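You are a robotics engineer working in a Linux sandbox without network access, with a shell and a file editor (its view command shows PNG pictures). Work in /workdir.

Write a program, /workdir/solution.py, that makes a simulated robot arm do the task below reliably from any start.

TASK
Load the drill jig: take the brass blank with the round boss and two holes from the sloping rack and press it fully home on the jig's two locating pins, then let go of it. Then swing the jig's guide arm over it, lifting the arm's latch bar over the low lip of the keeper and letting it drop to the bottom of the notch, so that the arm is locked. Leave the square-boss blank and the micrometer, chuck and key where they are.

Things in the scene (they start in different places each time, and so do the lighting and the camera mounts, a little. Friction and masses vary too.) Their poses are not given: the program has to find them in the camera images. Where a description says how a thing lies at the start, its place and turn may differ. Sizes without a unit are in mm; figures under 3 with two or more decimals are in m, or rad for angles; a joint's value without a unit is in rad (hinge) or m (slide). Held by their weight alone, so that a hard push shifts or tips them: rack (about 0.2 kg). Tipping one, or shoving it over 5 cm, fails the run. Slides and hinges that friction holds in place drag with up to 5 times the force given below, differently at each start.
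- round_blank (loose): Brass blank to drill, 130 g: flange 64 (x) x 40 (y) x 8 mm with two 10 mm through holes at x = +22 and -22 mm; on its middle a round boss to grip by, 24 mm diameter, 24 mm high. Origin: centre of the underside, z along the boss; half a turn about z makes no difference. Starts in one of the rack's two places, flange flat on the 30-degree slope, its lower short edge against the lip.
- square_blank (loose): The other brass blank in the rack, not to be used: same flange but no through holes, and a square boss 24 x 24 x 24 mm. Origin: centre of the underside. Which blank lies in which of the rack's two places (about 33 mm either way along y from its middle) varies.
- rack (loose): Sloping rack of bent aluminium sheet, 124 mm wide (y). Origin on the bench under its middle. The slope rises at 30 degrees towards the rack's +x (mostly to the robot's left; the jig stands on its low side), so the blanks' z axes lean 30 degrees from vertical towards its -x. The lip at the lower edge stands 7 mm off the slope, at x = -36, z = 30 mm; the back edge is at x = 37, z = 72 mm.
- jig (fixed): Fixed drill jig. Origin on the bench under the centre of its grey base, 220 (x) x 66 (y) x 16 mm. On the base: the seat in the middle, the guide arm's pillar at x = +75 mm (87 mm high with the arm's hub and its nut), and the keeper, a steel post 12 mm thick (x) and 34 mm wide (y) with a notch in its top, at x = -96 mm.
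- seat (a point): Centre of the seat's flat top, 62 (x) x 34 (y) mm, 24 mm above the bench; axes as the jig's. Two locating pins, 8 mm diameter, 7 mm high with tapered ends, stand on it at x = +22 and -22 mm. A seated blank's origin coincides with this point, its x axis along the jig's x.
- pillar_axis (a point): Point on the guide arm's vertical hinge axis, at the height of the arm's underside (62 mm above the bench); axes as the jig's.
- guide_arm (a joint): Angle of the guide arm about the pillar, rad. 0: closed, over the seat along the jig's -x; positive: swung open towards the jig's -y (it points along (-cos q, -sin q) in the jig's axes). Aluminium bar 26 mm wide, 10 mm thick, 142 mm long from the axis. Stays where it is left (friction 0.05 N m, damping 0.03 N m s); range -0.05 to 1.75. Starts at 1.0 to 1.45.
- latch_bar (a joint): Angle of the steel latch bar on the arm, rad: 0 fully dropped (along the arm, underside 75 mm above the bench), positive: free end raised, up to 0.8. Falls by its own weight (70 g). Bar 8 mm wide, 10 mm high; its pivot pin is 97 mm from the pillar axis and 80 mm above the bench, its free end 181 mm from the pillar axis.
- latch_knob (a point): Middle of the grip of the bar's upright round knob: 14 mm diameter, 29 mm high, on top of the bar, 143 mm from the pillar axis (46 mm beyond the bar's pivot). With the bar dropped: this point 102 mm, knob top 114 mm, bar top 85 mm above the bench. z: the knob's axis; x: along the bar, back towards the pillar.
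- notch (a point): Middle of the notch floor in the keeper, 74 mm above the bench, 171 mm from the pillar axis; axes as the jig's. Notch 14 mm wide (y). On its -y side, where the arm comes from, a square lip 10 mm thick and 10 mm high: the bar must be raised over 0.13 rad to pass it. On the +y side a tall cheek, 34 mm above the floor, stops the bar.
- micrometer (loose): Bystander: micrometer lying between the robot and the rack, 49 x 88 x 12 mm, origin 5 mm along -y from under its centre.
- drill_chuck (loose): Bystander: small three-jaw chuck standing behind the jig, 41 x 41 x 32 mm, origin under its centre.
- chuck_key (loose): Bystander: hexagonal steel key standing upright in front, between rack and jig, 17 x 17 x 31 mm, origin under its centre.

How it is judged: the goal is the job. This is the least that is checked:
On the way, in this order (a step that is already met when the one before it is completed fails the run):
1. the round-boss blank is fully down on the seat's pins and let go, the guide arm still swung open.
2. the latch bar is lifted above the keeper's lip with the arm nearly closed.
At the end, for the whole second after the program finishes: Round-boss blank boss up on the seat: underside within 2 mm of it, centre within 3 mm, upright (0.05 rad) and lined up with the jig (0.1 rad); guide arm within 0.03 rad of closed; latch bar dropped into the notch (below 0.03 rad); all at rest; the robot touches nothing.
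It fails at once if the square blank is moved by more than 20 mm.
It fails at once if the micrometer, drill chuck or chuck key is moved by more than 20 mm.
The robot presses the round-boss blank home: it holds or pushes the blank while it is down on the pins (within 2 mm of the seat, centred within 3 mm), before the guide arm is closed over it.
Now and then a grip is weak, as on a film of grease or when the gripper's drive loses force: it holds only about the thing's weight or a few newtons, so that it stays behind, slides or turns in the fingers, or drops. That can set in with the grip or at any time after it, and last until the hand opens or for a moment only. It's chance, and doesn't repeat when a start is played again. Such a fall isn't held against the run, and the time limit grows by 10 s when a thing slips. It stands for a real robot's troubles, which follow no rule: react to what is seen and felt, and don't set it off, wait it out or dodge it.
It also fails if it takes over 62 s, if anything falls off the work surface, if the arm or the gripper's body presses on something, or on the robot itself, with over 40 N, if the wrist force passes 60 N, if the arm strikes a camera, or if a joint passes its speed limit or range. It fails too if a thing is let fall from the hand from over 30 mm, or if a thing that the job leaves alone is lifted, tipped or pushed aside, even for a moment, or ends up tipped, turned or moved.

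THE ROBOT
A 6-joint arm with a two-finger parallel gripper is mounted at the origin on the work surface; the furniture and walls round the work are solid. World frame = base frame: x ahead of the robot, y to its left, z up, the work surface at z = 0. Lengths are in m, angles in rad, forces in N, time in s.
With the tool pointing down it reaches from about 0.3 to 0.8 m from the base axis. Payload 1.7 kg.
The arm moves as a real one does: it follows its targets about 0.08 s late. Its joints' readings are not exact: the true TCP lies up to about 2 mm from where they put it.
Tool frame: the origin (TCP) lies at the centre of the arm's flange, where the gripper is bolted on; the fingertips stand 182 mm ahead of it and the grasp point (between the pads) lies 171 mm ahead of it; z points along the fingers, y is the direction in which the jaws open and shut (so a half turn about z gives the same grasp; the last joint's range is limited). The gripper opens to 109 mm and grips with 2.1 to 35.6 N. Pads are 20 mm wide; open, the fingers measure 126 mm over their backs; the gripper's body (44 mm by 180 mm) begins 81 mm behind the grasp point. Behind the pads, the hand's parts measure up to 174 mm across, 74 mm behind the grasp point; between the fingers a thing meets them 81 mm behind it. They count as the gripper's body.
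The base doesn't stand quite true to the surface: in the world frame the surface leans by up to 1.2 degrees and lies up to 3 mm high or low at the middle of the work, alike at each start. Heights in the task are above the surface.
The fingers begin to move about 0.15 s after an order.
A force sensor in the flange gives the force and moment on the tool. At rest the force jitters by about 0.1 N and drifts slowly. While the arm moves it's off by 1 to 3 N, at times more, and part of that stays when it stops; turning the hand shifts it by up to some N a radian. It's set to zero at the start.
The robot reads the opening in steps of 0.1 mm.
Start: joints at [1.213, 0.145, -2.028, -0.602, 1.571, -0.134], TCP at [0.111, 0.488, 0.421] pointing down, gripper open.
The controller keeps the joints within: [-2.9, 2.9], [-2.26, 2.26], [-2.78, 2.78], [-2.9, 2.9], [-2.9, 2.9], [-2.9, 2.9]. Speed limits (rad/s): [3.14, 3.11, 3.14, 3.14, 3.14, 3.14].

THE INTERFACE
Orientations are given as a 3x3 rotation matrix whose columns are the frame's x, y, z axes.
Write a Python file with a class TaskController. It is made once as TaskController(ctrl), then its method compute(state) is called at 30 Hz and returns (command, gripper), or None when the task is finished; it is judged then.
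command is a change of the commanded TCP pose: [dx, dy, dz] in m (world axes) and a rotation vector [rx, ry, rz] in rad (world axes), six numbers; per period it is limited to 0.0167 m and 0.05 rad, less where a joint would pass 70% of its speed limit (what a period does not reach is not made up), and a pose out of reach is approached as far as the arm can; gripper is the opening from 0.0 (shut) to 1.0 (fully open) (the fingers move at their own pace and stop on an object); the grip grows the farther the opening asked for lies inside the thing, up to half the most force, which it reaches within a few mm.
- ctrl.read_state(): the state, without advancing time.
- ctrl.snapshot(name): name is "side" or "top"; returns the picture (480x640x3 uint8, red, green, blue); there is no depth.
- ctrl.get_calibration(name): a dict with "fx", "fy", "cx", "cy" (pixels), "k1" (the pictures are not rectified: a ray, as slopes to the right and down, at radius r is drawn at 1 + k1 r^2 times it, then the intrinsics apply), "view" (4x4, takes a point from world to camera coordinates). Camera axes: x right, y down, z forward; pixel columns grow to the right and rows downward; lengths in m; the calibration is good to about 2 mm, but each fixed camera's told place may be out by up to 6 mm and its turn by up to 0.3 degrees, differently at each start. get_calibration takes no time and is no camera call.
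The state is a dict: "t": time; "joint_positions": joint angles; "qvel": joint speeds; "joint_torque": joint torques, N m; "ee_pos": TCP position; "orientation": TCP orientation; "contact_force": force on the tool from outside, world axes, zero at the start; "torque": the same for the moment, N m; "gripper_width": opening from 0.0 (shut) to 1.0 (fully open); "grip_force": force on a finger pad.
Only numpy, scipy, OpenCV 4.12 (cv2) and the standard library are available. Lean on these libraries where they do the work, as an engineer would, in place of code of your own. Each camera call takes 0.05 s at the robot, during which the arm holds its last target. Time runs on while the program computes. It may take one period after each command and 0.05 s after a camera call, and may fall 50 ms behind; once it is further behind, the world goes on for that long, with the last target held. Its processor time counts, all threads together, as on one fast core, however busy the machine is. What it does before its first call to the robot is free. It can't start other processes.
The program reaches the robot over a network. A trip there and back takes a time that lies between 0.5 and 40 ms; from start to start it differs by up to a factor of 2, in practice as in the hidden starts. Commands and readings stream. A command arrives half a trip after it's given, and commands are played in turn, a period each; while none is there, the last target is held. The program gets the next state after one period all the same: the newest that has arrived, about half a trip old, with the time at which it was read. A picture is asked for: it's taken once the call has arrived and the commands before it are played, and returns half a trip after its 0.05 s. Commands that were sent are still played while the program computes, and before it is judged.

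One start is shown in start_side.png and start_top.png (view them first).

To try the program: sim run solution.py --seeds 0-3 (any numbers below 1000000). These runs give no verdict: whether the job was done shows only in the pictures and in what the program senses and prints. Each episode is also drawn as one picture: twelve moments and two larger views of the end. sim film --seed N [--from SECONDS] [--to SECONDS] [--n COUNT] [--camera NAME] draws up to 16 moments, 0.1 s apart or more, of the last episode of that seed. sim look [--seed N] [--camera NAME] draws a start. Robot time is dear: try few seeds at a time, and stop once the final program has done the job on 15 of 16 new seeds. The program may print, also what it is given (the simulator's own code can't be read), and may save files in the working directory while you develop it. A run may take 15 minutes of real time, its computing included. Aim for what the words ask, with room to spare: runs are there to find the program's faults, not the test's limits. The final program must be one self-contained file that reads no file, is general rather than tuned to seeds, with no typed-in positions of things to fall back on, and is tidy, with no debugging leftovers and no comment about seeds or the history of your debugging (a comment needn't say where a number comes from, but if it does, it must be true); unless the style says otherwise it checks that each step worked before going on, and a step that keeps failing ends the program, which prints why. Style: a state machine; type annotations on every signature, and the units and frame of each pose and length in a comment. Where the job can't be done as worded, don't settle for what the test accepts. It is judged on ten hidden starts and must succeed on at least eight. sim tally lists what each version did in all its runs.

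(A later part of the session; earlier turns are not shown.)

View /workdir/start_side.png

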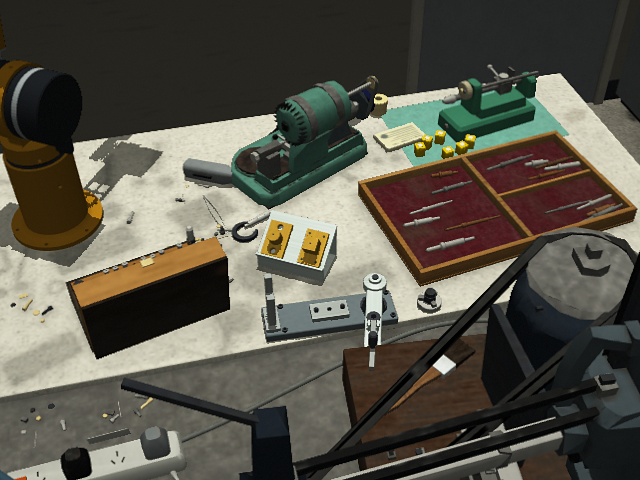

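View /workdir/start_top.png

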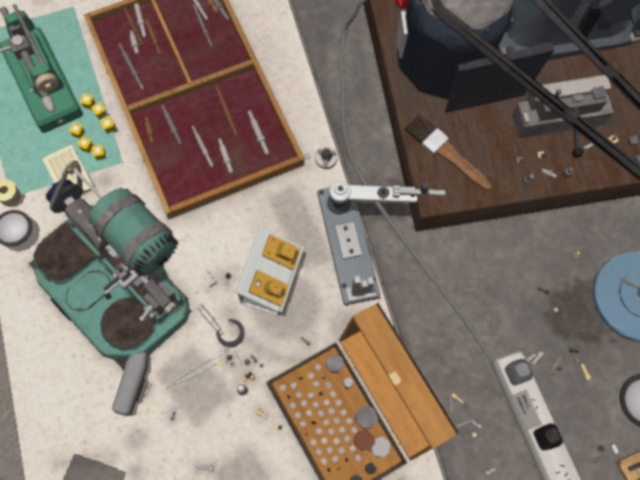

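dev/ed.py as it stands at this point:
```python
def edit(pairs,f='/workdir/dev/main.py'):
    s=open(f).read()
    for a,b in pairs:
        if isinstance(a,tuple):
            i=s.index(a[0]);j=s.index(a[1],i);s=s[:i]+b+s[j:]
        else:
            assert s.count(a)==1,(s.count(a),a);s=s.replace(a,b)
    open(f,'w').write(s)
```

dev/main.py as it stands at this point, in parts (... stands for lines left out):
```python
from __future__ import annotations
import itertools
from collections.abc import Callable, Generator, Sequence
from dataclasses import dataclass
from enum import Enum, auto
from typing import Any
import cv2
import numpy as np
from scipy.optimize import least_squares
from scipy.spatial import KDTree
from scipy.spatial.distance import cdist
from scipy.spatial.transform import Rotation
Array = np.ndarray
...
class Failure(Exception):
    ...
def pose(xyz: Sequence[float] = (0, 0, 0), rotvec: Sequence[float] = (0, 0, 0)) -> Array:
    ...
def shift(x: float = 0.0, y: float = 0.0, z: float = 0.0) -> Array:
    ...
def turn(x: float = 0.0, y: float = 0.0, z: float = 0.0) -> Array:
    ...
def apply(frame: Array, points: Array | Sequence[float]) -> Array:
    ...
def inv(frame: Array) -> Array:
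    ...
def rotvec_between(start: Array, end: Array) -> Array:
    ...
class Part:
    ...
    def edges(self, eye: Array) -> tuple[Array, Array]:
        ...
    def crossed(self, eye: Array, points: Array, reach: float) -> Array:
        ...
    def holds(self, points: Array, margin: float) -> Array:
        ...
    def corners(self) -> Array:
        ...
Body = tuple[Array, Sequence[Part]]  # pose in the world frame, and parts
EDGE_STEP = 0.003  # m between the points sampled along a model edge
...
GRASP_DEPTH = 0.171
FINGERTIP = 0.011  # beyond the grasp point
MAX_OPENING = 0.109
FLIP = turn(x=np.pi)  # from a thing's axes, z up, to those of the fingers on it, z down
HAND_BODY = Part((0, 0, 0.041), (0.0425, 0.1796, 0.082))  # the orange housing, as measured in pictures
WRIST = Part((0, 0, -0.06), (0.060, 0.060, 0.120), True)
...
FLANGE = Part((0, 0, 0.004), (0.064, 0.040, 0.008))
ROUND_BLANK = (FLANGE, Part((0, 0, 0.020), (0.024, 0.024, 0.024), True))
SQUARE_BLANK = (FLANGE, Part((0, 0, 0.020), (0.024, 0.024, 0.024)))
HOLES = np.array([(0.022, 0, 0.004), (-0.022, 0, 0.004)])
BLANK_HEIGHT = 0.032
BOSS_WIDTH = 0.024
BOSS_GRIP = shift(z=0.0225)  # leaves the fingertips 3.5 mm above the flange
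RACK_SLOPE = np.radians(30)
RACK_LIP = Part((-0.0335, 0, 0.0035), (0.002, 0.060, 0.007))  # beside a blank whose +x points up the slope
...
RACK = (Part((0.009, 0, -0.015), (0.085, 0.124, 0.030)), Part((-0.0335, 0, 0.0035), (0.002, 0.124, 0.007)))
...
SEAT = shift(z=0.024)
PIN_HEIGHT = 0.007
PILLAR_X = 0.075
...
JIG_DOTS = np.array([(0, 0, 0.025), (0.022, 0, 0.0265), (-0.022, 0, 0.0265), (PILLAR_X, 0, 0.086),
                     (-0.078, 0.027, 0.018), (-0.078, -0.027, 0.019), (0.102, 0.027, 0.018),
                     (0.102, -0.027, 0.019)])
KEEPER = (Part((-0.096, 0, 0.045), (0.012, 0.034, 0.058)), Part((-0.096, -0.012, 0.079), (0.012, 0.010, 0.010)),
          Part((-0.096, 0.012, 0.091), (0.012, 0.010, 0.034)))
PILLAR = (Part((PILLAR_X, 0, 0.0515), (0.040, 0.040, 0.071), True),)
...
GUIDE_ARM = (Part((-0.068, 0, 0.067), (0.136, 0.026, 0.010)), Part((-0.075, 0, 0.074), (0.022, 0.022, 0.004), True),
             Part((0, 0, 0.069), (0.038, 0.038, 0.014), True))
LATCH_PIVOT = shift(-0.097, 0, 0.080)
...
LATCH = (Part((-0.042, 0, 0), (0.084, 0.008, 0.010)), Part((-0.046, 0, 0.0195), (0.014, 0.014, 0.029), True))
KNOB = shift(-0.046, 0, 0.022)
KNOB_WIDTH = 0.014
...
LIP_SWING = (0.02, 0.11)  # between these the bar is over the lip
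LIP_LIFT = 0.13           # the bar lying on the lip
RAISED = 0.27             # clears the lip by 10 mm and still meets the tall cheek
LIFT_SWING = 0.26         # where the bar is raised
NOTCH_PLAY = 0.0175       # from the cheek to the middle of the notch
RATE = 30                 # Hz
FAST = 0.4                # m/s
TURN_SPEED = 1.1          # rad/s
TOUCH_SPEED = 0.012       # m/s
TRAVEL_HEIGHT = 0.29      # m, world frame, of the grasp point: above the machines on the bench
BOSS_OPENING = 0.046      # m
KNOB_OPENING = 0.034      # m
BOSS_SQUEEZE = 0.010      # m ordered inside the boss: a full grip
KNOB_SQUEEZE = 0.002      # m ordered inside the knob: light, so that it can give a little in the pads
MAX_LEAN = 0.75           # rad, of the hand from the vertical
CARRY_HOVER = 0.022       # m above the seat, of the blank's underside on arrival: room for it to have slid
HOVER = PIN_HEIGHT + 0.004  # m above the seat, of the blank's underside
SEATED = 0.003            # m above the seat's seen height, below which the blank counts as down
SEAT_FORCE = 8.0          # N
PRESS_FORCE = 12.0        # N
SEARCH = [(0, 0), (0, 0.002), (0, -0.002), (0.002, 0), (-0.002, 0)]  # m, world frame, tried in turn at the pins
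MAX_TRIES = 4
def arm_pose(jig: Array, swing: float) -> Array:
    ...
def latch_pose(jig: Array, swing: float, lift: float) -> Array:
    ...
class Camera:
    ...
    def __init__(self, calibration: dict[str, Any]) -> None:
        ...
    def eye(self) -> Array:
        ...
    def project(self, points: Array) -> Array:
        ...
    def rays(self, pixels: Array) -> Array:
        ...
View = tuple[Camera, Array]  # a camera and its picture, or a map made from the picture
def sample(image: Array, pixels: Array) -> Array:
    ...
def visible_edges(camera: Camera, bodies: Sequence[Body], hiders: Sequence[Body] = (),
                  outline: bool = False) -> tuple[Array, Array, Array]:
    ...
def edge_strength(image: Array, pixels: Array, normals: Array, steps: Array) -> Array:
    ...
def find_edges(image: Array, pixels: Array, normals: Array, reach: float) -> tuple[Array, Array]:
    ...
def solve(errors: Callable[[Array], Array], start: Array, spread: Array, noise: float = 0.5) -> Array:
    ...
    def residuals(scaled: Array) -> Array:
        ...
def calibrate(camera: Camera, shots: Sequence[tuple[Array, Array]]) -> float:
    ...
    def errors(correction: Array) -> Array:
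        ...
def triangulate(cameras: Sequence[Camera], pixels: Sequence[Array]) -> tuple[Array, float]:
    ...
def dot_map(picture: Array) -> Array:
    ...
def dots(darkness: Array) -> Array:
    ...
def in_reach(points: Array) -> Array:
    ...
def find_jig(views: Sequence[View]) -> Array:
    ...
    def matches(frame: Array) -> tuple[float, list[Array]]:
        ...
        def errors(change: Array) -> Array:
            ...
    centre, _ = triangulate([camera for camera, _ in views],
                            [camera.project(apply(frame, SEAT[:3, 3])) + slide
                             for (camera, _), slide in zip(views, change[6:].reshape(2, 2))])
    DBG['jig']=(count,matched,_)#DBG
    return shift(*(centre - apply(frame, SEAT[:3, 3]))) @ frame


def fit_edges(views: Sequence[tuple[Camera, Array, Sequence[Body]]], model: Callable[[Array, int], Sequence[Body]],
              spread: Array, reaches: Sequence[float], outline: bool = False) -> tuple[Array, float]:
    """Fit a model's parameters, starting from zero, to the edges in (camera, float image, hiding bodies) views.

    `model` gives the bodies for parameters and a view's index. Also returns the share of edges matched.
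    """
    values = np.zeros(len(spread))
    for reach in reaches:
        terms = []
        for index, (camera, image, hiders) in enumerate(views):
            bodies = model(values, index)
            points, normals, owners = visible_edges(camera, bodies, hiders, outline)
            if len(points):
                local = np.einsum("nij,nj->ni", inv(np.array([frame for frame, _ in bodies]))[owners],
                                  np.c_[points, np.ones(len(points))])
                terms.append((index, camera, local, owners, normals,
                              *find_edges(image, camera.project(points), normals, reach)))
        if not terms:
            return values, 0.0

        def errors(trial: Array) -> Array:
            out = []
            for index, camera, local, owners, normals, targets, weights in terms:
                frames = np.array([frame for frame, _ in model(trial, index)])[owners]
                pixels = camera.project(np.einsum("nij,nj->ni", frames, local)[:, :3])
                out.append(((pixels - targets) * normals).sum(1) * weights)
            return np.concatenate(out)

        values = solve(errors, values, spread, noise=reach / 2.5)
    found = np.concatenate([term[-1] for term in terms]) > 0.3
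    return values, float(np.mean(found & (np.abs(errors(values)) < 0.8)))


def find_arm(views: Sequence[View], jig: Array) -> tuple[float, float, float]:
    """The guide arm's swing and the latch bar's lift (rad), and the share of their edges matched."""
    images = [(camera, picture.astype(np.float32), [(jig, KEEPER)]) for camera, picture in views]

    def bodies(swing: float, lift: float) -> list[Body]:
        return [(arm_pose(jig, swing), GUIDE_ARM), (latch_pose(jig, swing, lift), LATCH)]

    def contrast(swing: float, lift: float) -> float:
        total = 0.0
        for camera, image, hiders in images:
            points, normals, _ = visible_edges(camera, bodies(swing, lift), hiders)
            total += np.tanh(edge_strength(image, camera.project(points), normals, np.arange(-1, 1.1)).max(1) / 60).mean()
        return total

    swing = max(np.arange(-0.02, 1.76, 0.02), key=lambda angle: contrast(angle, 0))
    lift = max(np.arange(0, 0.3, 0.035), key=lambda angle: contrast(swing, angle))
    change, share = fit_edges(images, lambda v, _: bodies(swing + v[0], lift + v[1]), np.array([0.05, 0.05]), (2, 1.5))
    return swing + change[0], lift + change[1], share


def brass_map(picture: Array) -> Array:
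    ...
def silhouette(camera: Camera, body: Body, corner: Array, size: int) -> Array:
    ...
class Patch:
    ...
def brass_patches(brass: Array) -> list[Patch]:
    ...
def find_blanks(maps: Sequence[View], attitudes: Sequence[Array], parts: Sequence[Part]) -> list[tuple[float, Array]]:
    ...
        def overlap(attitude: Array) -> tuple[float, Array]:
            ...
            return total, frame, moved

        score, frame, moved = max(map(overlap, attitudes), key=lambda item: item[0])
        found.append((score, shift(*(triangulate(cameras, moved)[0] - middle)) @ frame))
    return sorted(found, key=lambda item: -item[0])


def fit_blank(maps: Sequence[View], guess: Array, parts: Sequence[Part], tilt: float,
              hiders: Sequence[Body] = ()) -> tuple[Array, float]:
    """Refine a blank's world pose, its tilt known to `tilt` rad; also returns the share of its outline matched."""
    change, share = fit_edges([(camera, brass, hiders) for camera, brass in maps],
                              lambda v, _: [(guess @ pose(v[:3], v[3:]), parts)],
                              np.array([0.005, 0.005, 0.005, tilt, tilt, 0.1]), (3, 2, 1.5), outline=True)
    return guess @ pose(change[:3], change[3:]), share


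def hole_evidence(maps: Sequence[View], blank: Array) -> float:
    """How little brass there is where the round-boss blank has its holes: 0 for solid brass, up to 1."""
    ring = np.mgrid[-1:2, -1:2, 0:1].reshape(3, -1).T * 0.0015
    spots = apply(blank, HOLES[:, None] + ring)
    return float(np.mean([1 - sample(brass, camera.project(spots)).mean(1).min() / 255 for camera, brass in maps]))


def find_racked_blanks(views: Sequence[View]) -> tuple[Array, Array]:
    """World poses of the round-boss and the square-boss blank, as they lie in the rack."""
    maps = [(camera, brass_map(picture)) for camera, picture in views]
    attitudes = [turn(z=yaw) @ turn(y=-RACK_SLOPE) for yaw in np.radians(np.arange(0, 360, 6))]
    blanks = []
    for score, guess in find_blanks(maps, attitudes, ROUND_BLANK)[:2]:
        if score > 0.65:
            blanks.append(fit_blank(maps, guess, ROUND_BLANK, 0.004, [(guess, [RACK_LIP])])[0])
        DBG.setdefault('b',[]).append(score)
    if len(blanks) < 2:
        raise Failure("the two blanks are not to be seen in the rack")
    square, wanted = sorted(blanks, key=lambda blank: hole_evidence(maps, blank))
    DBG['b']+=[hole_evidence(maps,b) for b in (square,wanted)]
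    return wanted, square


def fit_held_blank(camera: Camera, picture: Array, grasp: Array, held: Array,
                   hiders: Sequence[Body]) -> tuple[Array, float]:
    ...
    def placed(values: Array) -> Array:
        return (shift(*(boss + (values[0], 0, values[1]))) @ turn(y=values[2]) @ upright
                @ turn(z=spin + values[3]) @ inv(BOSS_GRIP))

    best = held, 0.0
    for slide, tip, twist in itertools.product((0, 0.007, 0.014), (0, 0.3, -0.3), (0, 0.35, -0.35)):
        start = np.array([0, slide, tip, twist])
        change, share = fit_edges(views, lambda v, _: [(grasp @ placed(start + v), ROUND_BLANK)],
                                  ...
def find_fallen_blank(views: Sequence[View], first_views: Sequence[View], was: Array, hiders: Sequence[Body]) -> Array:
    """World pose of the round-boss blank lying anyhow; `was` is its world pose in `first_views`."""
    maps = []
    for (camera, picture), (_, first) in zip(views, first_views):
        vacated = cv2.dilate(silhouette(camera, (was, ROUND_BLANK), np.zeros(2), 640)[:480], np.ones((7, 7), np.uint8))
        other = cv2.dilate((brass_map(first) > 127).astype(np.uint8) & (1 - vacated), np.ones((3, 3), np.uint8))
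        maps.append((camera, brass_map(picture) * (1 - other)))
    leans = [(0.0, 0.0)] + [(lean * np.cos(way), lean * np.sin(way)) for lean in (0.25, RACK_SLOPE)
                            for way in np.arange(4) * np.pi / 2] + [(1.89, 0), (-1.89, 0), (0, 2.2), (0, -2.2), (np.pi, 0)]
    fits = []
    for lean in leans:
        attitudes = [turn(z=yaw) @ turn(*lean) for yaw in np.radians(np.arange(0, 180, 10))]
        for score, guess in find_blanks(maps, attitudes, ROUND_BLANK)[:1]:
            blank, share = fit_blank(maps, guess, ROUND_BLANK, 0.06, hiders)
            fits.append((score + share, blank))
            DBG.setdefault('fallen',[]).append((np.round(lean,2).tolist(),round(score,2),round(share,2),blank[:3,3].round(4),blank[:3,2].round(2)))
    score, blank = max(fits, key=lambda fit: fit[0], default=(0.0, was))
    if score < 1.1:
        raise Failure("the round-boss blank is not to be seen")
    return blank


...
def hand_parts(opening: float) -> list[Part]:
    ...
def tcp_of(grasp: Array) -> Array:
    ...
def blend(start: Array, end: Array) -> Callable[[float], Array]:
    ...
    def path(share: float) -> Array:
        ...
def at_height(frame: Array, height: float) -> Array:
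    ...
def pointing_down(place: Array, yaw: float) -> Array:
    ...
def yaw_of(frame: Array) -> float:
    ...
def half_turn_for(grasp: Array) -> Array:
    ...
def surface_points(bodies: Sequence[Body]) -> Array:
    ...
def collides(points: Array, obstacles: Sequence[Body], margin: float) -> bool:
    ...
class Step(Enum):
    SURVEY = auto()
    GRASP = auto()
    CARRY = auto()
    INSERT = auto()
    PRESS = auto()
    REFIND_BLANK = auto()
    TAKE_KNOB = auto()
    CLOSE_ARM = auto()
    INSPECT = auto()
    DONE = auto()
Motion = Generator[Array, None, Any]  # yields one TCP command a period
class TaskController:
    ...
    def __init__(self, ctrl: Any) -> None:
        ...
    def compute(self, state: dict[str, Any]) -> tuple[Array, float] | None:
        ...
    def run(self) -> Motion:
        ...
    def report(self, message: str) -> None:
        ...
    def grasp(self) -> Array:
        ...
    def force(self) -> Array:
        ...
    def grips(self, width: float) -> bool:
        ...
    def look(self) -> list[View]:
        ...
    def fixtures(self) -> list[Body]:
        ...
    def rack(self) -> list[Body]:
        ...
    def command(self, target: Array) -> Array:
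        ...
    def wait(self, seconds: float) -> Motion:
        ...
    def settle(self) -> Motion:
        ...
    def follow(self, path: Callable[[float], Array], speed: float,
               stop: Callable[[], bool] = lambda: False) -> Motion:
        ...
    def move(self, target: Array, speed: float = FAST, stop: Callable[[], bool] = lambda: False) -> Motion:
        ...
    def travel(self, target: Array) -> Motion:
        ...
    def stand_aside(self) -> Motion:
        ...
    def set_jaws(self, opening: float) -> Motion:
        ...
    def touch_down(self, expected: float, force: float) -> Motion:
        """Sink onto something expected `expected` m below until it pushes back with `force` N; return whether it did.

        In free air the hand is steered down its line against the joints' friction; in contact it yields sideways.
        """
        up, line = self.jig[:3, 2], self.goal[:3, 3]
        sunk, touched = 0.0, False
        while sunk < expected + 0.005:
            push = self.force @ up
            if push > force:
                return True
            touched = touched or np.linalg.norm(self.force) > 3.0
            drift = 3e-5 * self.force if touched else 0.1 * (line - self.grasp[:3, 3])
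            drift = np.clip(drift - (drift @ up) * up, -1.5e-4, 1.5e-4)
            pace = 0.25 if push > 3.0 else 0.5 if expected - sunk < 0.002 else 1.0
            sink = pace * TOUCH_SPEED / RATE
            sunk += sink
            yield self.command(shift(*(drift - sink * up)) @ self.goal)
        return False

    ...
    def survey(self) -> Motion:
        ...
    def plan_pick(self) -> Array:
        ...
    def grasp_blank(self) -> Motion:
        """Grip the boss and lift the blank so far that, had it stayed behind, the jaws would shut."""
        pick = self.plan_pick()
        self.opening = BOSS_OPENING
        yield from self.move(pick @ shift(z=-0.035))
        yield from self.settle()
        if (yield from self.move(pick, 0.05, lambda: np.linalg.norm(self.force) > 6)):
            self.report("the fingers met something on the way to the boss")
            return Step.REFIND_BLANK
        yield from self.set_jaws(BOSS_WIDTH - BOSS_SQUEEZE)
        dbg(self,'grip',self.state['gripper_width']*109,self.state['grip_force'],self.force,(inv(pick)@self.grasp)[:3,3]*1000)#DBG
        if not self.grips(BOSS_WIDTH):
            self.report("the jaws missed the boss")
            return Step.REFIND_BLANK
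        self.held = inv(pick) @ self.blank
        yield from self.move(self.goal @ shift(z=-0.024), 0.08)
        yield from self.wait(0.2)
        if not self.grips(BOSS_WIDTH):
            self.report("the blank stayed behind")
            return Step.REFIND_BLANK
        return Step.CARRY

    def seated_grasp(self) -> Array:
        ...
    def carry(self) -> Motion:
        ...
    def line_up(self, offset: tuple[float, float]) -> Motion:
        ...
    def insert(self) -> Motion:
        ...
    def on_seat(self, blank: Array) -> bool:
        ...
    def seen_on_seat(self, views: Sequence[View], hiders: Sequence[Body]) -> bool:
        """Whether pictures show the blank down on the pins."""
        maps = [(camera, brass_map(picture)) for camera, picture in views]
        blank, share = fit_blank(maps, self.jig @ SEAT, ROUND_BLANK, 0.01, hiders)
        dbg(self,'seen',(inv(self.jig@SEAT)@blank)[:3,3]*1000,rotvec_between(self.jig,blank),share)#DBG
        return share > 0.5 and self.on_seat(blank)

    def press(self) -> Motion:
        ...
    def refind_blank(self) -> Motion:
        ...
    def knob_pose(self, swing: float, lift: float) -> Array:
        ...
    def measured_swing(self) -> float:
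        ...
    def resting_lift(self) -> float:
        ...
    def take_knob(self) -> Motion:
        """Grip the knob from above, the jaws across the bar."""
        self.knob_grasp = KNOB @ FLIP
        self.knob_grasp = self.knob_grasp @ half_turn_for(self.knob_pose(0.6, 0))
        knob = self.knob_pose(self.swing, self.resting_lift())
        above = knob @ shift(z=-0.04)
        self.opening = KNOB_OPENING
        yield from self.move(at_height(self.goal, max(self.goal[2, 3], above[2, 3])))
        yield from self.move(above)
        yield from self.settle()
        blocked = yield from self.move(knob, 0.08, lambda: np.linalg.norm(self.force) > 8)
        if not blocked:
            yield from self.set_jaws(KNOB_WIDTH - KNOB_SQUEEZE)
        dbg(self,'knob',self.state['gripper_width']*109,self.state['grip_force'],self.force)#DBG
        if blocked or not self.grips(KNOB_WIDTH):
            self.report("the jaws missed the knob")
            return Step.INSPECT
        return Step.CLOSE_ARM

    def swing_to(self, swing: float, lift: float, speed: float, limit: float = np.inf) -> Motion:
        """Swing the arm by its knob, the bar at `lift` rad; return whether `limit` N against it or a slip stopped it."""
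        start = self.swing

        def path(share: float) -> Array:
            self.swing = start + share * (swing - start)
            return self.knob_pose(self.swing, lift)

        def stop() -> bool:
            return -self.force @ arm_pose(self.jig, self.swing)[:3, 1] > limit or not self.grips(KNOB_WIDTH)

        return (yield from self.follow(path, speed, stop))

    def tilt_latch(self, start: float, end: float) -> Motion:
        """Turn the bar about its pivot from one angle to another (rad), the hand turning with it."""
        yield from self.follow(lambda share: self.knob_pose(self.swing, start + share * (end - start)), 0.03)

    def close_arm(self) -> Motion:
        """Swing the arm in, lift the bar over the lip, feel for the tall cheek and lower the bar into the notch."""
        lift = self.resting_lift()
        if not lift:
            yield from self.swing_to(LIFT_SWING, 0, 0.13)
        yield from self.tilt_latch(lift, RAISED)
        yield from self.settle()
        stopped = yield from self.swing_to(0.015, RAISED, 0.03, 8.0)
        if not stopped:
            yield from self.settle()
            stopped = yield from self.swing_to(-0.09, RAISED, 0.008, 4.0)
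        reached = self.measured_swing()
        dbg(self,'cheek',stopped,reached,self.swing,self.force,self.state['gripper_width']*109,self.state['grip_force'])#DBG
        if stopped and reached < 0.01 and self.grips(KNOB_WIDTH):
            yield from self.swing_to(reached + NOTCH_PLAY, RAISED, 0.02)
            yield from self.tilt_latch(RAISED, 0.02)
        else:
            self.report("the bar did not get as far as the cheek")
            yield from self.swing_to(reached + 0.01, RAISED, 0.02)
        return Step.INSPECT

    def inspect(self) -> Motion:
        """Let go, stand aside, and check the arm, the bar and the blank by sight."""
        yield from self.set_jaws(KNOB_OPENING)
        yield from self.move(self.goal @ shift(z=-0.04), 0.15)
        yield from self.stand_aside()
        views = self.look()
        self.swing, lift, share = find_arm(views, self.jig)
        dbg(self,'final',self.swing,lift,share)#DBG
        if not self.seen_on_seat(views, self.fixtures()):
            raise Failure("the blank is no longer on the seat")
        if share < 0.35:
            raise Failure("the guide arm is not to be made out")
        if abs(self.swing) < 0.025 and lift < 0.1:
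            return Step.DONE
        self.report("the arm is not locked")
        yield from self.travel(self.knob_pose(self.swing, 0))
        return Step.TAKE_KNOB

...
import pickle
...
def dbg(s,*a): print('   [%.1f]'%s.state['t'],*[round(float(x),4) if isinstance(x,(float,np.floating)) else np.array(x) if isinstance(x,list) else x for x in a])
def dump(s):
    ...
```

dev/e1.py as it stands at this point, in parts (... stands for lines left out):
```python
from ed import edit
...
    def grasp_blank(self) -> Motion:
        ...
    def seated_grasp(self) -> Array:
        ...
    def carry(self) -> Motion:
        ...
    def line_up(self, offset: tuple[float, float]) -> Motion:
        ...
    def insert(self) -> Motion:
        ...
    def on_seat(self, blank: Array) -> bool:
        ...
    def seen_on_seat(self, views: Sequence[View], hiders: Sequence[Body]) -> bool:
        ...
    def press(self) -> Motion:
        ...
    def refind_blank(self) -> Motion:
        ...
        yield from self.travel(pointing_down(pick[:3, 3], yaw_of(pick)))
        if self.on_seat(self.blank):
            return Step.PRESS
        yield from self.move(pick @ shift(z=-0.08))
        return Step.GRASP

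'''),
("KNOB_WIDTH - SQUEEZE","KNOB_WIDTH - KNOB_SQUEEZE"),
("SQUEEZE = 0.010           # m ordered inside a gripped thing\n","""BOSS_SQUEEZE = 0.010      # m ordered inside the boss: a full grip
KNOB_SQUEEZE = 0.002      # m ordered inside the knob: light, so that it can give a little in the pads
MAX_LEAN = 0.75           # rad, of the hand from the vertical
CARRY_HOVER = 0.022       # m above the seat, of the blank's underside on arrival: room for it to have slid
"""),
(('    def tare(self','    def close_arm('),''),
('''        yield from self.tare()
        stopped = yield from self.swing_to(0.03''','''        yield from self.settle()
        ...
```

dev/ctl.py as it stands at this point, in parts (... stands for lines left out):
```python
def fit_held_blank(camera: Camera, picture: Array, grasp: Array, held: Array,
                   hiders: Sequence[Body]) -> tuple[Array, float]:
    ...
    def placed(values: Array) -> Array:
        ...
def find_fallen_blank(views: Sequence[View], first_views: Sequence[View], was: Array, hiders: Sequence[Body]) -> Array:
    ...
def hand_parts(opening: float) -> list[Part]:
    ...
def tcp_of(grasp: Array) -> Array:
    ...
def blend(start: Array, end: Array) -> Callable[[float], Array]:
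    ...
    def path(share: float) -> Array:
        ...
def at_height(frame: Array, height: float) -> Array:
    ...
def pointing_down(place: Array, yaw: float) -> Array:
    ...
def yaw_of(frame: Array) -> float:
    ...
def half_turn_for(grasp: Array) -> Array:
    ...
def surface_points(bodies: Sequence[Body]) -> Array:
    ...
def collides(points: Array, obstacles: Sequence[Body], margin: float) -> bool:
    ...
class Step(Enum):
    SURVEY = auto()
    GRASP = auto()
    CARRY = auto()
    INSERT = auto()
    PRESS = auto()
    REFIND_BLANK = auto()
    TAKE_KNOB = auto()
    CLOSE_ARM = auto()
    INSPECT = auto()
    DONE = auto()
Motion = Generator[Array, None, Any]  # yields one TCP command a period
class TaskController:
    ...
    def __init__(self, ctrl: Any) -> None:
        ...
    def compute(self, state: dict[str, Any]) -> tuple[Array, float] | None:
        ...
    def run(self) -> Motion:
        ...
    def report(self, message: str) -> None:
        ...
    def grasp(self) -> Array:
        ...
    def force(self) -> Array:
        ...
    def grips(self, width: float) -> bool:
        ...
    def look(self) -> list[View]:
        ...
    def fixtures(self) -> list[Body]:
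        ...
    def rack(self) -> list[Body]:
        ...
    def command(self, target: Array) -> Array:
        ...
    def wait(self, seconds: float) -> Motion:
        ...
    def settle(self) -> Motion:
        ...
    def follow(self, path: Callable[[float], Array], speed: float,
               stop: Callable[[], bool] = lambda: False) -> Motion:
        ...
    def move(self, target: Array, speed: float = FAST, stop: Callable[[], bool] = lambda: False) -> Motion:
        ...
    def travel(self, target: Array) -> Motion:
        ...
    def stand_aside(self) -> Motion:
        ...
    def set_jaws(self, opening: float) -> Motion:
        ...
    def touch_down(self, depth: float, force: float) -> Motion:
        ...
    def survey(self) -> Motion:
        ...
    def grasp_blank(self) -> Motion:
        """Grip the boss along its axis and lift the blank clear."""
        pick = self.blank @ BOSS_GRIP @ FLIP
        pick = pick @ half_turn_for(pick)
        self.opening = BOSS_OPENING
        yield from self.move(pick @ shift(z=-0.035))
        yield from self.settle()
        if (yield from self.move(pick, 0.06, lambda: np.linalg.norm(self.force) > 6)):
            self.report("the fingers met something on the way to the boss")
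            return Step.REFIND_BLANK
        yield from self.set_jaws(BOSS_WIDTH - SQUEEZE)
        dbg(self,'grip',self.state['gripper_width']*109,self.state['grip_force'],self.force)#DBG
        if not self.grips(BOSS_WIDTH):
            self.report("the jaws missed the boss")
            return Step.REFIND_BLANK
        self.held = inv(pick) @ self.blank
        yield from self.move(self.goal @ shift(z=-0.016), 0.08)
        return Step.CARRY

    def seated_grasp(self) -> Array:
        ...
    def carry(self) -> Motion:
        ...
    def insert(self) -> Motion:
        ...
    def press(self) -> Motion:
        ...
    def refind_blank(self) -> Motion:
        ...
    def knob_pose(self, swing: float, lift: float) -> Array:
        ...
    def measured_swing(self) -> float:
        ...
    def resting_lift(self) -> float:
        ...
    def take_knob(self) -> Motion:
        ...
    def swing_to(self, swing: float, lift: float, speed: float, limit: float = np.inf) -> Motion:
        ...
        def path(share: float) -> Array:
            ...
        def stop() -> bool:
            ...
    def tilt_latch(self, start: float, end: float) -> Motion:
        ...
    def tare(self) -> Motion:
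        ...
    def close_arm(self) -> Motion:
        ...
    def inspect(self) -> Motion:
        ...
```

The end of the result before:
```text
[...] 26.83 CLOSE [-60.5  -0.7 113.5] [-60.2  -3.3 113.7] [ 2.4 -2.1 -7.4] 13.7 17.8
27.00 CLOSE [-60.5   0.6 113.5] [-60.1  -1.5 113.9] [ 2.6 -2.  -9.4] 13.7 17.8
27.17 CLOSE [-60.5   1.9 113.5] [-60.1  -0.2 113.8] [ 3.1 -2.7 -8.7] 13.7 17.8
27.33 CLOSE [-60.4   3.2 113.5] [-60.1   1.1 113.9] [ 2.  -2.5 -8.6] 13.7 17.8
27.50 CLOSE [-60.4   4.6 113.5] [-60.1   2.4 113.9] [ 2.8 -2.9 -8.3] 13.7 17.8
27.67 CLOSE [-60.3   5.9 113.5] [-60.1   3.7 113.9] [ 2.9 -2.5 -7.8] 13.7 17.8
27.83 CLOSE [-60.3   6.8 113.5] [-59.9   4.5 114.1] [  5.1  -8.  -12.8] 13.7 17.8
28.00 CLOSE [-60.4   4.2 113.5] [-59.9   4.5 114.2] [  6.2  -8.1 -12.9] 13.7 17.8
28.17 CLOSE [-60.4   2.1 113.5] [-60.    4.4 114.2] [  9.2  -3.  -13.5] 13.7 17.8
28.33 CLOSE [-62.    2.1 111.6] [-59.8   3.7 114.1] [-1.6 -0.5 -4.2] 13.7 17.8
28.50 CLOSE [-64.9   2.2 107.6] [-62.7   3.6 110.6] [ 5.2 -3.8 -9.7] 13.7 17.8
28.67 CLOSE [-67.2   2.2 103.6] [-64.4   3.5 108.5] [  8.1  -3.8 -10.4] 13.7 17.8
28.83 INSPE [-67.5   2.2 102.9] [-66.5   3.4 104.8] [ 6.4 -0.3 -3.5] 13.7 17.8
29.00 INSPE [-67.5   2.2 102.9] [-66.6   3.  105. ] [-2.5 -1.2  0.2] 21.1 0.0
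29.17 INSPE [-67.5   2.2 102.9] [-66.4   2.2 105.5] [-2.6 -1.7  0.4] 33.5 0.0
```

```bash
cd /workdir; cat > dev/e2.py <<'E'
from ed import edit
edit([
('''        while sunk < expected + 0.005:
            push = self.force @ up
''','''        while sunk < expected + 0.015:
            push, left = self.force @ up, expected + (self.grasp[:3, 3] - line) @ up
            if left < -0.005:
                break
'''),
("pace = 0.25 if push > 3.0 else 0.5 if expected - sunk < 0.002 else 1.0","pace = 0.5 if push > 3.0 or left < 0.003 else 1.0"),
("KNOB_WIDTH - KNOB_SQUEEZE","KNOB_WIDTH - SQUEEZE"),("BOSS_WIDTH - BOSS_SQUEEZE","BOSS_WIDTH - SQUEEZE"),
(("BOSS_SQUEEZE =","MAX_LEAN"),"SQUEEZE = 0.010           # m ordered inside a gripped thing\n"),
(("def fit_blank(","def hole_evidence"),'''def fit_blank(maps: Sequence[View], guess: Array, tilt: float, hiders: Sequence[Body]) -> tuple[Array, float]:
    """Refine a blank's world pose, its tilt known to `tilt` rad; also returns the share of its outline matched.

    One camera cannot tell height from distance, so with a single map the height of `guess` is kept.
    """
    spread = np.array([0.005, 0.005, 0.005 if len(maps) > 1 else 1e-4, tilt, tilt, 0.1])  # m and rad, blank frame
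    change, share = fit_edges([(camera, brass, hiders) for camera, brass in maps],
                              lambda v: [(guess @ pose(v[:3], v[3:]), ROUND_BLANK)], spread, (3, 2, 1.5), outline=True)
    return guess @ pose(change[:3], change[3:]), share


'''),
("fit_blank(maps, guess, ROUND_BLANK, 0.004,","fit_blank(maps, guess, 0.004,"),
("fit_blank(maps, guess, ROUND_BLANK, 0.06,","fit_blank(maps, guess, 0.06,"),
("fit_blank(maps, self.jig @ SEAT, ROUND_BLANK, 0.01,","fit_blank(maps, self.jig @ SEAT, 0.01,"),
("lambda v, _: bodies(","lambda v: bodies("),("lambda v, _: [(grasp","lambda v: [(grasp"),
("Callable[[Array, int], Sequence[Body]]","Callable[[Array], Sequence[Body]]"),
("for parameters and a view's index.","for a set of parameters."),
('''        terms = []
        for index, (camera, image, hiders) in enumerate(views):
            bodies = model(values, index)
''','''        terms, bodies = [], model(values)
        for camera, image, hiders in views:
'''),
("terms.append((index, camera,","terms.append((camera,"),
('''            out = []
            for index, camera, local, owners, normals, targets, weights in terms:
                frames = np.array([frame for frame, _ in model(trial, index)])[owners]
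                pixels = camera.project(np.einsum("nij,nj->ni", frames, local)[:, :3])''','''            out, frames = [], np.array([frame for frame, _ in model(trial)])
            for camera, local, owners, normals, targets, weights in terms:
                pixels = camera.project(np.einsum("nij,nj->ni", frames[owners], local)[:, :3])'''),
("        if not terms:","        if sum(len(term[1]) for term in terms) < 10:"),
(("    def swing_to(","    def tilt_latch("),'''    def swing_to(self, swing: float, lift: float, speed: float, stop: Callable[[], bool] = lambda: False) -> Motion:
        """Swing the arm by its knob to an angle, the bar at `lift` (rad); return whether `stop` or a slip ended it."""
        start = self.swing

        def path(share: float) -> Array:
            self.swing = start + share * (swing - start)
            return self.knob_pose(self.swing, lift)

        return (yield from self.follow(path, speed, lambda: stop() or not self.grips(KNOB_WIDTH)))

    def resistance(self) -> float:
        """The force against closing the arm, N."""
        return float(-self.force @ arm_pose(self.jig, self.swing)[:3, 1])

'''),
("RAISED, 0.03, 8.0)","RAISED, 0.03, lambda: self.resistance() > 8)"),
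("RAISED, 0.008, 4.0)","RAISED, 0.008, lambda: self.resistance() > 4)"),
("self.swing_to(reached + NOTCH_PLAY, RAISED, 0.02)","self.swing_to(reached + 0.05, RAISED, 0.01, lambda: self.measured_swing() > reached + NOTCH_PLAY)"),
("abs(self.swing) < 0.025 and lift < 0.1","abs(self.swing) < 0.03 and lift < LIP_LIFT / 2"),
])
E
cd dev; python3 e2.py; cd ..; sim run dev/main.py --seeds 3,4,7-12 > out.txt; grep -vE "SURVEY|GRASP|CARRY|INSERT|PRESS|TAKE_|CLOSE_|INSPECT|rough|drawn" out.txt
```

```text
seed 3: ran (34.72 s, 1.06 s of it while the program computed)
  peaks (forces smoothed over 0.04 s; joint_speed as a share of its limit): {'wrist_N': 17.77, 'joint_speed': 0.51}
  printed:
       [6.4] cal side 0.6508
       [6.4] cal top 0.5466
       [6.4] fine [ 0.4845 -0.1894  0.0018] [-0.0092  0.0032  0.2802] 0.0009 1.2899 [0.0872 0.1017 0.0451] [0.8828 0.8617 0.036  0.9623]
       [9.3] grip 23.1347 17.7072 [-0.7967  0.3132 -0.2981] [ 0.5952 -0.4621  0.0113]
       [10.1] rise 0.05
       [12.9] held 0.9672 [ 1.1221 -0.     -0.2327] [ 0.0001 -0.018  -0.0114] 17.6956
       [13.6] held 0.9508 [0.053  0.0006 0.1612] [ 0.0002 -0.0145 -0.0087] 17.6951
       [15.4] place [ 0.1142  0.7243 -0.2731] [-2.0978  3.9501  8.2595]
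       [18.7] press True 0.1037 [-5.9942  4.0522 12.0655]
       [19.4] seen [ 1.1027 -0.0103 -0.004 ] [-0.0013 -0.0003 -0.008 ] 0.9875
       [22.8] knob 13.6806 17.8001 [-0.5288  0.3426  0.1053]
       [28.1] cheek True -0.0356 -0.0433 [ 2.4424 -5.6105 -3.3769] 13.6806 17.8006
       [32.9] final 0.0087 0.012 0.6702
       [32.9] seen [ 0.6903 -1.1302  1.5336] [-0.0026  0.0029  0.0026] 0.87
     32.9 s: the blank is seated and the guide arm is locked
    r152482
seed 4: ran (35.6 s, 1.01 s of it while the program computed)
  peaks (forces smoothed over 0.04 s; joint_speed as a share of its limit): {'wrist_N': 25.93, 'joint_speed': 0.45}
  printed:
       [6.5] cal side 0.496
       [6.5] cal top 0.5902
       [6.5] fine [ 0.5182 -0.2188  0.0044] [-0.0086  0.0041  0.1763] 0.0 1.4171 [-0.0571  0.1804  0.046 ] [0.8833 0.8655 0.0022 0.95  ]
       [9.3] grip 23.1347 17.753 [-1.2233 -0.6992  1.9515] [ 0.629  -0.3123 -0.0857]
       [10.1] rise 0.03
       [12.9] held 1.0 [-2.1384 -0.     -1.7108] [0.     0.0026 0.0053] 17.7244
       [13.7] held 1.0 [-0.0444  0.0002  0.0249] [-0.     -0.0011 -0.0056] 17.7243
       [15.3] place [-0.1923  0.4318 -0.0059] [-1.722  -0.4114  8.6152]
       [19.1] press True -1.9843 [-5.469   3.1017 12.4555]
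       [19.8] seen [ 0.6351 -0.4233 -0.0016] [0.0037 0.0008 0.0016] 1.0
       [23.3] knob 13.6806 17.7987 [ 0.3295 -1.5554 -0.2848]
       [28.7] cheek True -0.0263 -0.0433 [ 1.403  -4.7245 -3.6882] 13.6806 17.7886
       [33.9] final 0.013 -0.0058 0.6772
       [33.9] seen [ 0.4743 -1.2804  0.8943] [-0.0006  0.0003 -0.0028] 0.7723
     33.9 s: the blank is seated and the guide arm is locked
    r128734
seed 7: ran (46.2 s, 1.57 s of it while the program computed)
  peaks (forces smoothed over 0.04 s; joint_speed as a share of its limit): {'wrist_N': 20.16, 'joint_speed': 0.48}
  printed:
       [7.0] cal side 0.5966
       [7.0] cal top 0.5936
       [7.0] fine [ 0.5103 -0.194   0.0026] [-0.0069  0.0025  0.2099] 0.0001 1.3545 [-0.0014  0.1209  0.0455] [0.8937 0.8615 0.0419 0.9512]
       [9.9] grip 23.2459 17.6773 [-0.9977  0.5298  1.8222] [ 0.8388  0.0169 -0.29  ]
       [10.7] rise 0.0
       [12.8] held 0.9524 [ 0.1899 -0.     -0.5915] [ 0.     -0.0033 -0.0078] 17.6357
       [13.5] held 0.9677 [ 0.0913  0.0007 -0.0884] [ 0.     -0.0004 -0.0008] 17.6352
       [15.2] place [-0.0426  0.4488  0.1317] [-1.2545  0.7819  8.6816]
       [18.6] press True -0.5683 [-6.8684  4.1351 12.3802]
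       [19.2] seen [ 0.5858 -0.3572 -0.0029] [ 0.0009  0.0005 -0.0001] 1.0
       [22.7] knob 13.6806 17.8002 [ 1.0303 -0.0216 -0.0595]
       [28.2] cheek True -0.0311 -0.0531 [ 0.2319 -4.5893 -1.5648] 13.6806 17.8011
       [33.2] final 0.0228 0.1335 0.6346
       [33.2] seen [ 0.4751 -0.9325  0.8284] [ 0.0004  0.0004 -0.0045] 0.7879
     33.2 s: the arm is not locked
       [37.3] knob 13.6806 17.8002 [ 0.4184 -0.6412  1.0888]
       [39.5] cheek True -0.0312 -0.0414 [ 0.7356 -5.2171 -5.3475] 13.6806 17.7957
       [44.4] final 0.0101 -0.0015 0.6977
       [44.4] seen [ 0.4294 -1.059   0.9818] [ 0.0011 -0.0005 -0.0069] 0.8725
     44.4 s: the blank is seated and the guide arm is locked
    r114647
seed 8: ran (46.66 s, 1.57 s of it while the program computed)
  peaks (forces smoothed over 0.04 s; joint_speed as a share of its limit): {'wrist_N': 17.41, 'joint_speed': 0.5}
  printed:
       [6.6] cal side 0.619
       [6.6] cal top 0.5123
       [6.6] fine [ 0.4944 -0.1859  0.0014] [-0.0137  0.0019  0.3142] 0.0001 1.2702 [0.0784 0.1006 0.0462] [0.8783 0.8636 0.     0.9935]
       [9.4] grip 23.1347 17.769 [ 0.3173 -0.213   0.1995] [ 0.7545 -0.1617 -0.1161]
       [10.2] rise 0.05
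       [13.1] held 0.9841 [-2.2936 -0.      0.1483] [-0.0005  0.0447 -0.0212] 17.8003
       [13.9] held 0.9839 [-0.1443 -0.0031  0.1018] [-0.0002  0.0131  0.0101] 17.8002
       [15.9] place [-0.0455 -0.2374 -2.3968] [-0.735   1.3222  8.1243]
       [19.4] press True 0.5416 [-1.5032  1.6876 12.6038]
       [20.0] seen [0.5907 0.4812 0.0009] [ 0.0064  0.0016 -0.007 ] 1.0
       [23.5] knob 13.6806 17.8 [ 0.6165  1.0949 -0.1756]
       [28.7] cheek True -0.0208 -0.0433 [ 2.4848 -4.0942 -2.5792] 13.6806 17.7979
       [33.7] final 0.037 0.1374 0.7078
       [33.7] seen [ 0.4477 -0.1186  0.471 ] [-0.0001  0.0013 -0.0047] 1.0
     33.7 s: the arm is not locked
       [37.9] knob 13.6806 17.8001 [ 0.1362 -0.4634  0.5506]
       [39.9] cheek True -0.0209 -0.0297 [ 1.1996 -4.2692 -3.4785] 13.6806 17.8005
       [44.8] final 0.0188 0.0097 0.7329
       [44.8] seen [ 0.4575 -0.1619  0.5154] [-0.0003  0.0013 -0.0055] 0.8966
     44.8 s: the blank is seated and the guide arm is locked
    r122723
seed 9: ran (34.94 s, 1.14 s of it while the program computed)
  peaks (forces smoothed over 0.04 s; joint_speed as a share of its limit): {'wrist_N': 21.7, 'joint_speed': 0.44}
  printed:
       [7.1] cal side 0.6471
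       [7.1] cal top 0.627
       [7.1] fine [ 0.5256 -0.2168  0.0035] [-0.01    0.0057  0.3173] 0.0006 1.3185 [0.0186 0.1436 0.0469] [0.8835 0.8654 0.     0.9282]
       [10.1] grip 23.1347 17.7318 [-0.3587 -0.9189  1.9695] [ 0.8343 -0.0579 -0.2121]
       [10.9] rise 0.0
       [12.8] held 0.9841 [-0.3913 -0.     -1.2196] [ 0.0001 -0.0156 -0.0078] 17.6898
       [13.5] held 0.9524 [-0.2866 -0.0022  0.1342] [ 0.0001 -0.0092 -0.0058] 17.6891
       [15.1] place [-0.6056  0.3224  0.6641] [-0.6227  3.2007  8.3237]
       [18.7] press True -1.1479 [-3.1227  3.1508 12.3592]
       [19.4] seen [ 0.8518  0.0321 -0.0025] [0.0048 0.0014 0.0018] 1.0
       [22.9] knob 13.6806 17.7986 [-0.017  -1.5779  0.2649]
       [28.1] cheek True -0.0247 -0.0394 [ 1.3919 -4.151  -3.202 ] 13.6806 17.7914
       [33.2] final 0.0181 0.0057 0.6789
       [33.2] seen [ 0.359  -1.0958  1.2382] [-0.0019  0.0006  0.0016] 0.907
     33.2 s: the blank is seated and the guide arm is locked
    r160550
seed 10: ran (35.31 s, 1.04 s of it while the program computed)
  peaks (forces smoothed over 0.04 s; joint_speed as a share of its limit): {'wrist_N': 23.66, 'joint_speed': 0.44}
  printed:
       [7.2] cal side 0.6522
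       [7.2] cal top 0.631
       [7.2] fine [ 0.5272 -0.2336  0.0029] [-0.0087  0.0037  0.1929] 0.0004 1.3345 [-0.0283  0.1953  0.0456] [0.8838 0.8571 0.     0.9603]
       [10.1] grip 23.1347 17.7999 [-0.3473  0.1403  0.2969] [ 0.8368 -0.0001 -0.2529]
       [10.9] rise 0.0
       [13.2] held 1.0 [-1.5447 -0.      0.6896] [-0.0001  0.0139 -0.0141] 17.7999
       [13.9] held 1.0 [-0.0469 -0.0007  0.2644] [ 0.     -0.0032  0.0035] 17.7996
       [15.7] place [ 1.0809 -1.2224  1.1111] [-3.869   2.5057  9.8195]
       [18.9] press True -0.2155 [-9.5169  6.9328 12.5125]
       [19.6] seen [ 1.1486  0.0038 -0.0004] [ 0.0055 -0.0004 -0.0019] 1.0
       [23.1] knob 13.6806 17.8001 [-0.8956 -0.2198 -0.7995]
       [28.3] cheek True -0.0228 -0.0394 [ 3.1073 -3.8356 -2.1774] 13.6806 17.8014
       [33.5] final 0.0129 0.0041 0.7023
       [33.5] seen [ 1.1467 -0.1412 -0.0454] [-0.0022  0.0013 -0.0053] 0.8526
     33.5 s: the blank is seated and the guide arm is locked
    r124515
seed 11: ran (46.13 s, 1.52 s of it while the program computed)
  peaks (forces smoothed over 0.04 s; joint_speed as a share of its limit): {'wrist_N': 19.58, 'joint_speed': 0.48}
  printed:
       [6.7] cal side 0.487
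       [6.7] cal top 0.4691
       [6.7] fine [ 0.4902 -0.2204  0.0035] [-0.0166  0.0055  0.1699] 0.0008 1.2334 [0.0023 0.1569 0.0467] [0.8883 0.8782 0.     0.9703]
       [9.6] grip 23.1347 17.7977 [-0.0747 -0.3239  1.3479] [ 0.7121 -0.2096 -0.1172]
       [10.4] rise 0.01
       [12.4] held 1.0 [-0.2357 -0.      0.3234] [0.     0.0097 0.0015] 17.7895
       [13.2] held 1.0 [-0.092   0.0001 -0.1776] [ 0.     -0.0012 -0.003 ] 17.79
       [14.8] place [0.2997 0.5098 0.1888] [ 3.7516  4.3228 10.9289]
       [18.4] press True -1.0948 [-4.5484  3.2115 12.6565]
       [19.1] seen [ 1.286   0.4098 -0.    ] [ 0.0055 -0.0019 -0.0035] 0.9875
       [22.6] knob 13.6806 17.7991 [ 0.1484 -0.9198 -0.6214]
       [27.9] cheek True -0.0279 -0.0511 [ 1.7142 -5.4567 -2.9779] 13.6806 17.8
       [33.0] final 0.0301 0.1366 0.6684
       [33.0] seen [ 1.0683 -0.8935  1.2131] [-0.0016 -0.0018 -0.003 ] 0.7629
     33.0 s: the arm is not locked
       [37.2] knob 13.6806 17.7986 [-0.2635 -0.3732 -0.8991]
       [39.4] cheek True -0.028 -0.0375 [ 0.1991 -5.4193 -6.1559] 13.6806 17.7851
       [44.3] final 0.0089 -0.0012 0.676
       [44.3] seen [ 1.0896 -0.9451  1.2888] [-0.001  -0.0015 -0.0035] 0.9118
     44.3 s: the blank is seated and the guide arm is locked
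    r153815
seed 12: ran (35.18 s, 1.08 s of it while the program computed)
  peaks (forces smoothed over 0.04 s; joint_speed as a share of its limit): {'wrist_N': 23.14, 'joint_speed': 0.47}
  printed:
       [6.9] cal side 0.6429
       [6.9] cal top 0.5817
       [6.9] fine [ 0.5166 -0.203   0.0028] [-0.007   0.0018  0.1976] 0.0001 1.4181 [-0.072   0.1313  0.0455] [0.8719 0.8456 0.     0.9742]
       [9.8] grip 23.1347 17.7974 [-0.377  -0.85    1.6335] [ 0.8147 -0.1055 -0.175 ]
       [10.6] rise 0.02
       [13.1] held 1.0 [-0.2792  0.      0.2344] [-0.      0.004  -0.0033] 17.788
       [13.9] held 0.9831 [-0.2201 -0.0007  0.1437] [-0.      0.0003  0.0014] 17.7881
       [15.6] place [ 0.3995 -0.7875  0.7522] [-3.5401  1.8213  9.9207]
       [18.9] press True -0.6309 [-6.4977  4.824  12.5964]
       [19.5] seen [ 0.6749 -0.1284 -0.0019] [0.002 0.001 0.   ] 1.0
       [23.1] knob 13.6806 17.8001 [ 0.0047 -0.5254  0.379 ]
       [28.5] cheek True -0.0254 -0.0433 [ 1.855  -4.6788 -1.8189] 13.6806 17.7996
       [33.4] final 0.0141 0.0091 0.6778
       [33.4] seen [ 0.5638 -1.0686  0.98  ] [-0.0006 -0.0007 -0.0081] 0.8235
     33.4 s: the blank is seated and the guide arm is locked
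    r163477
8 run
```

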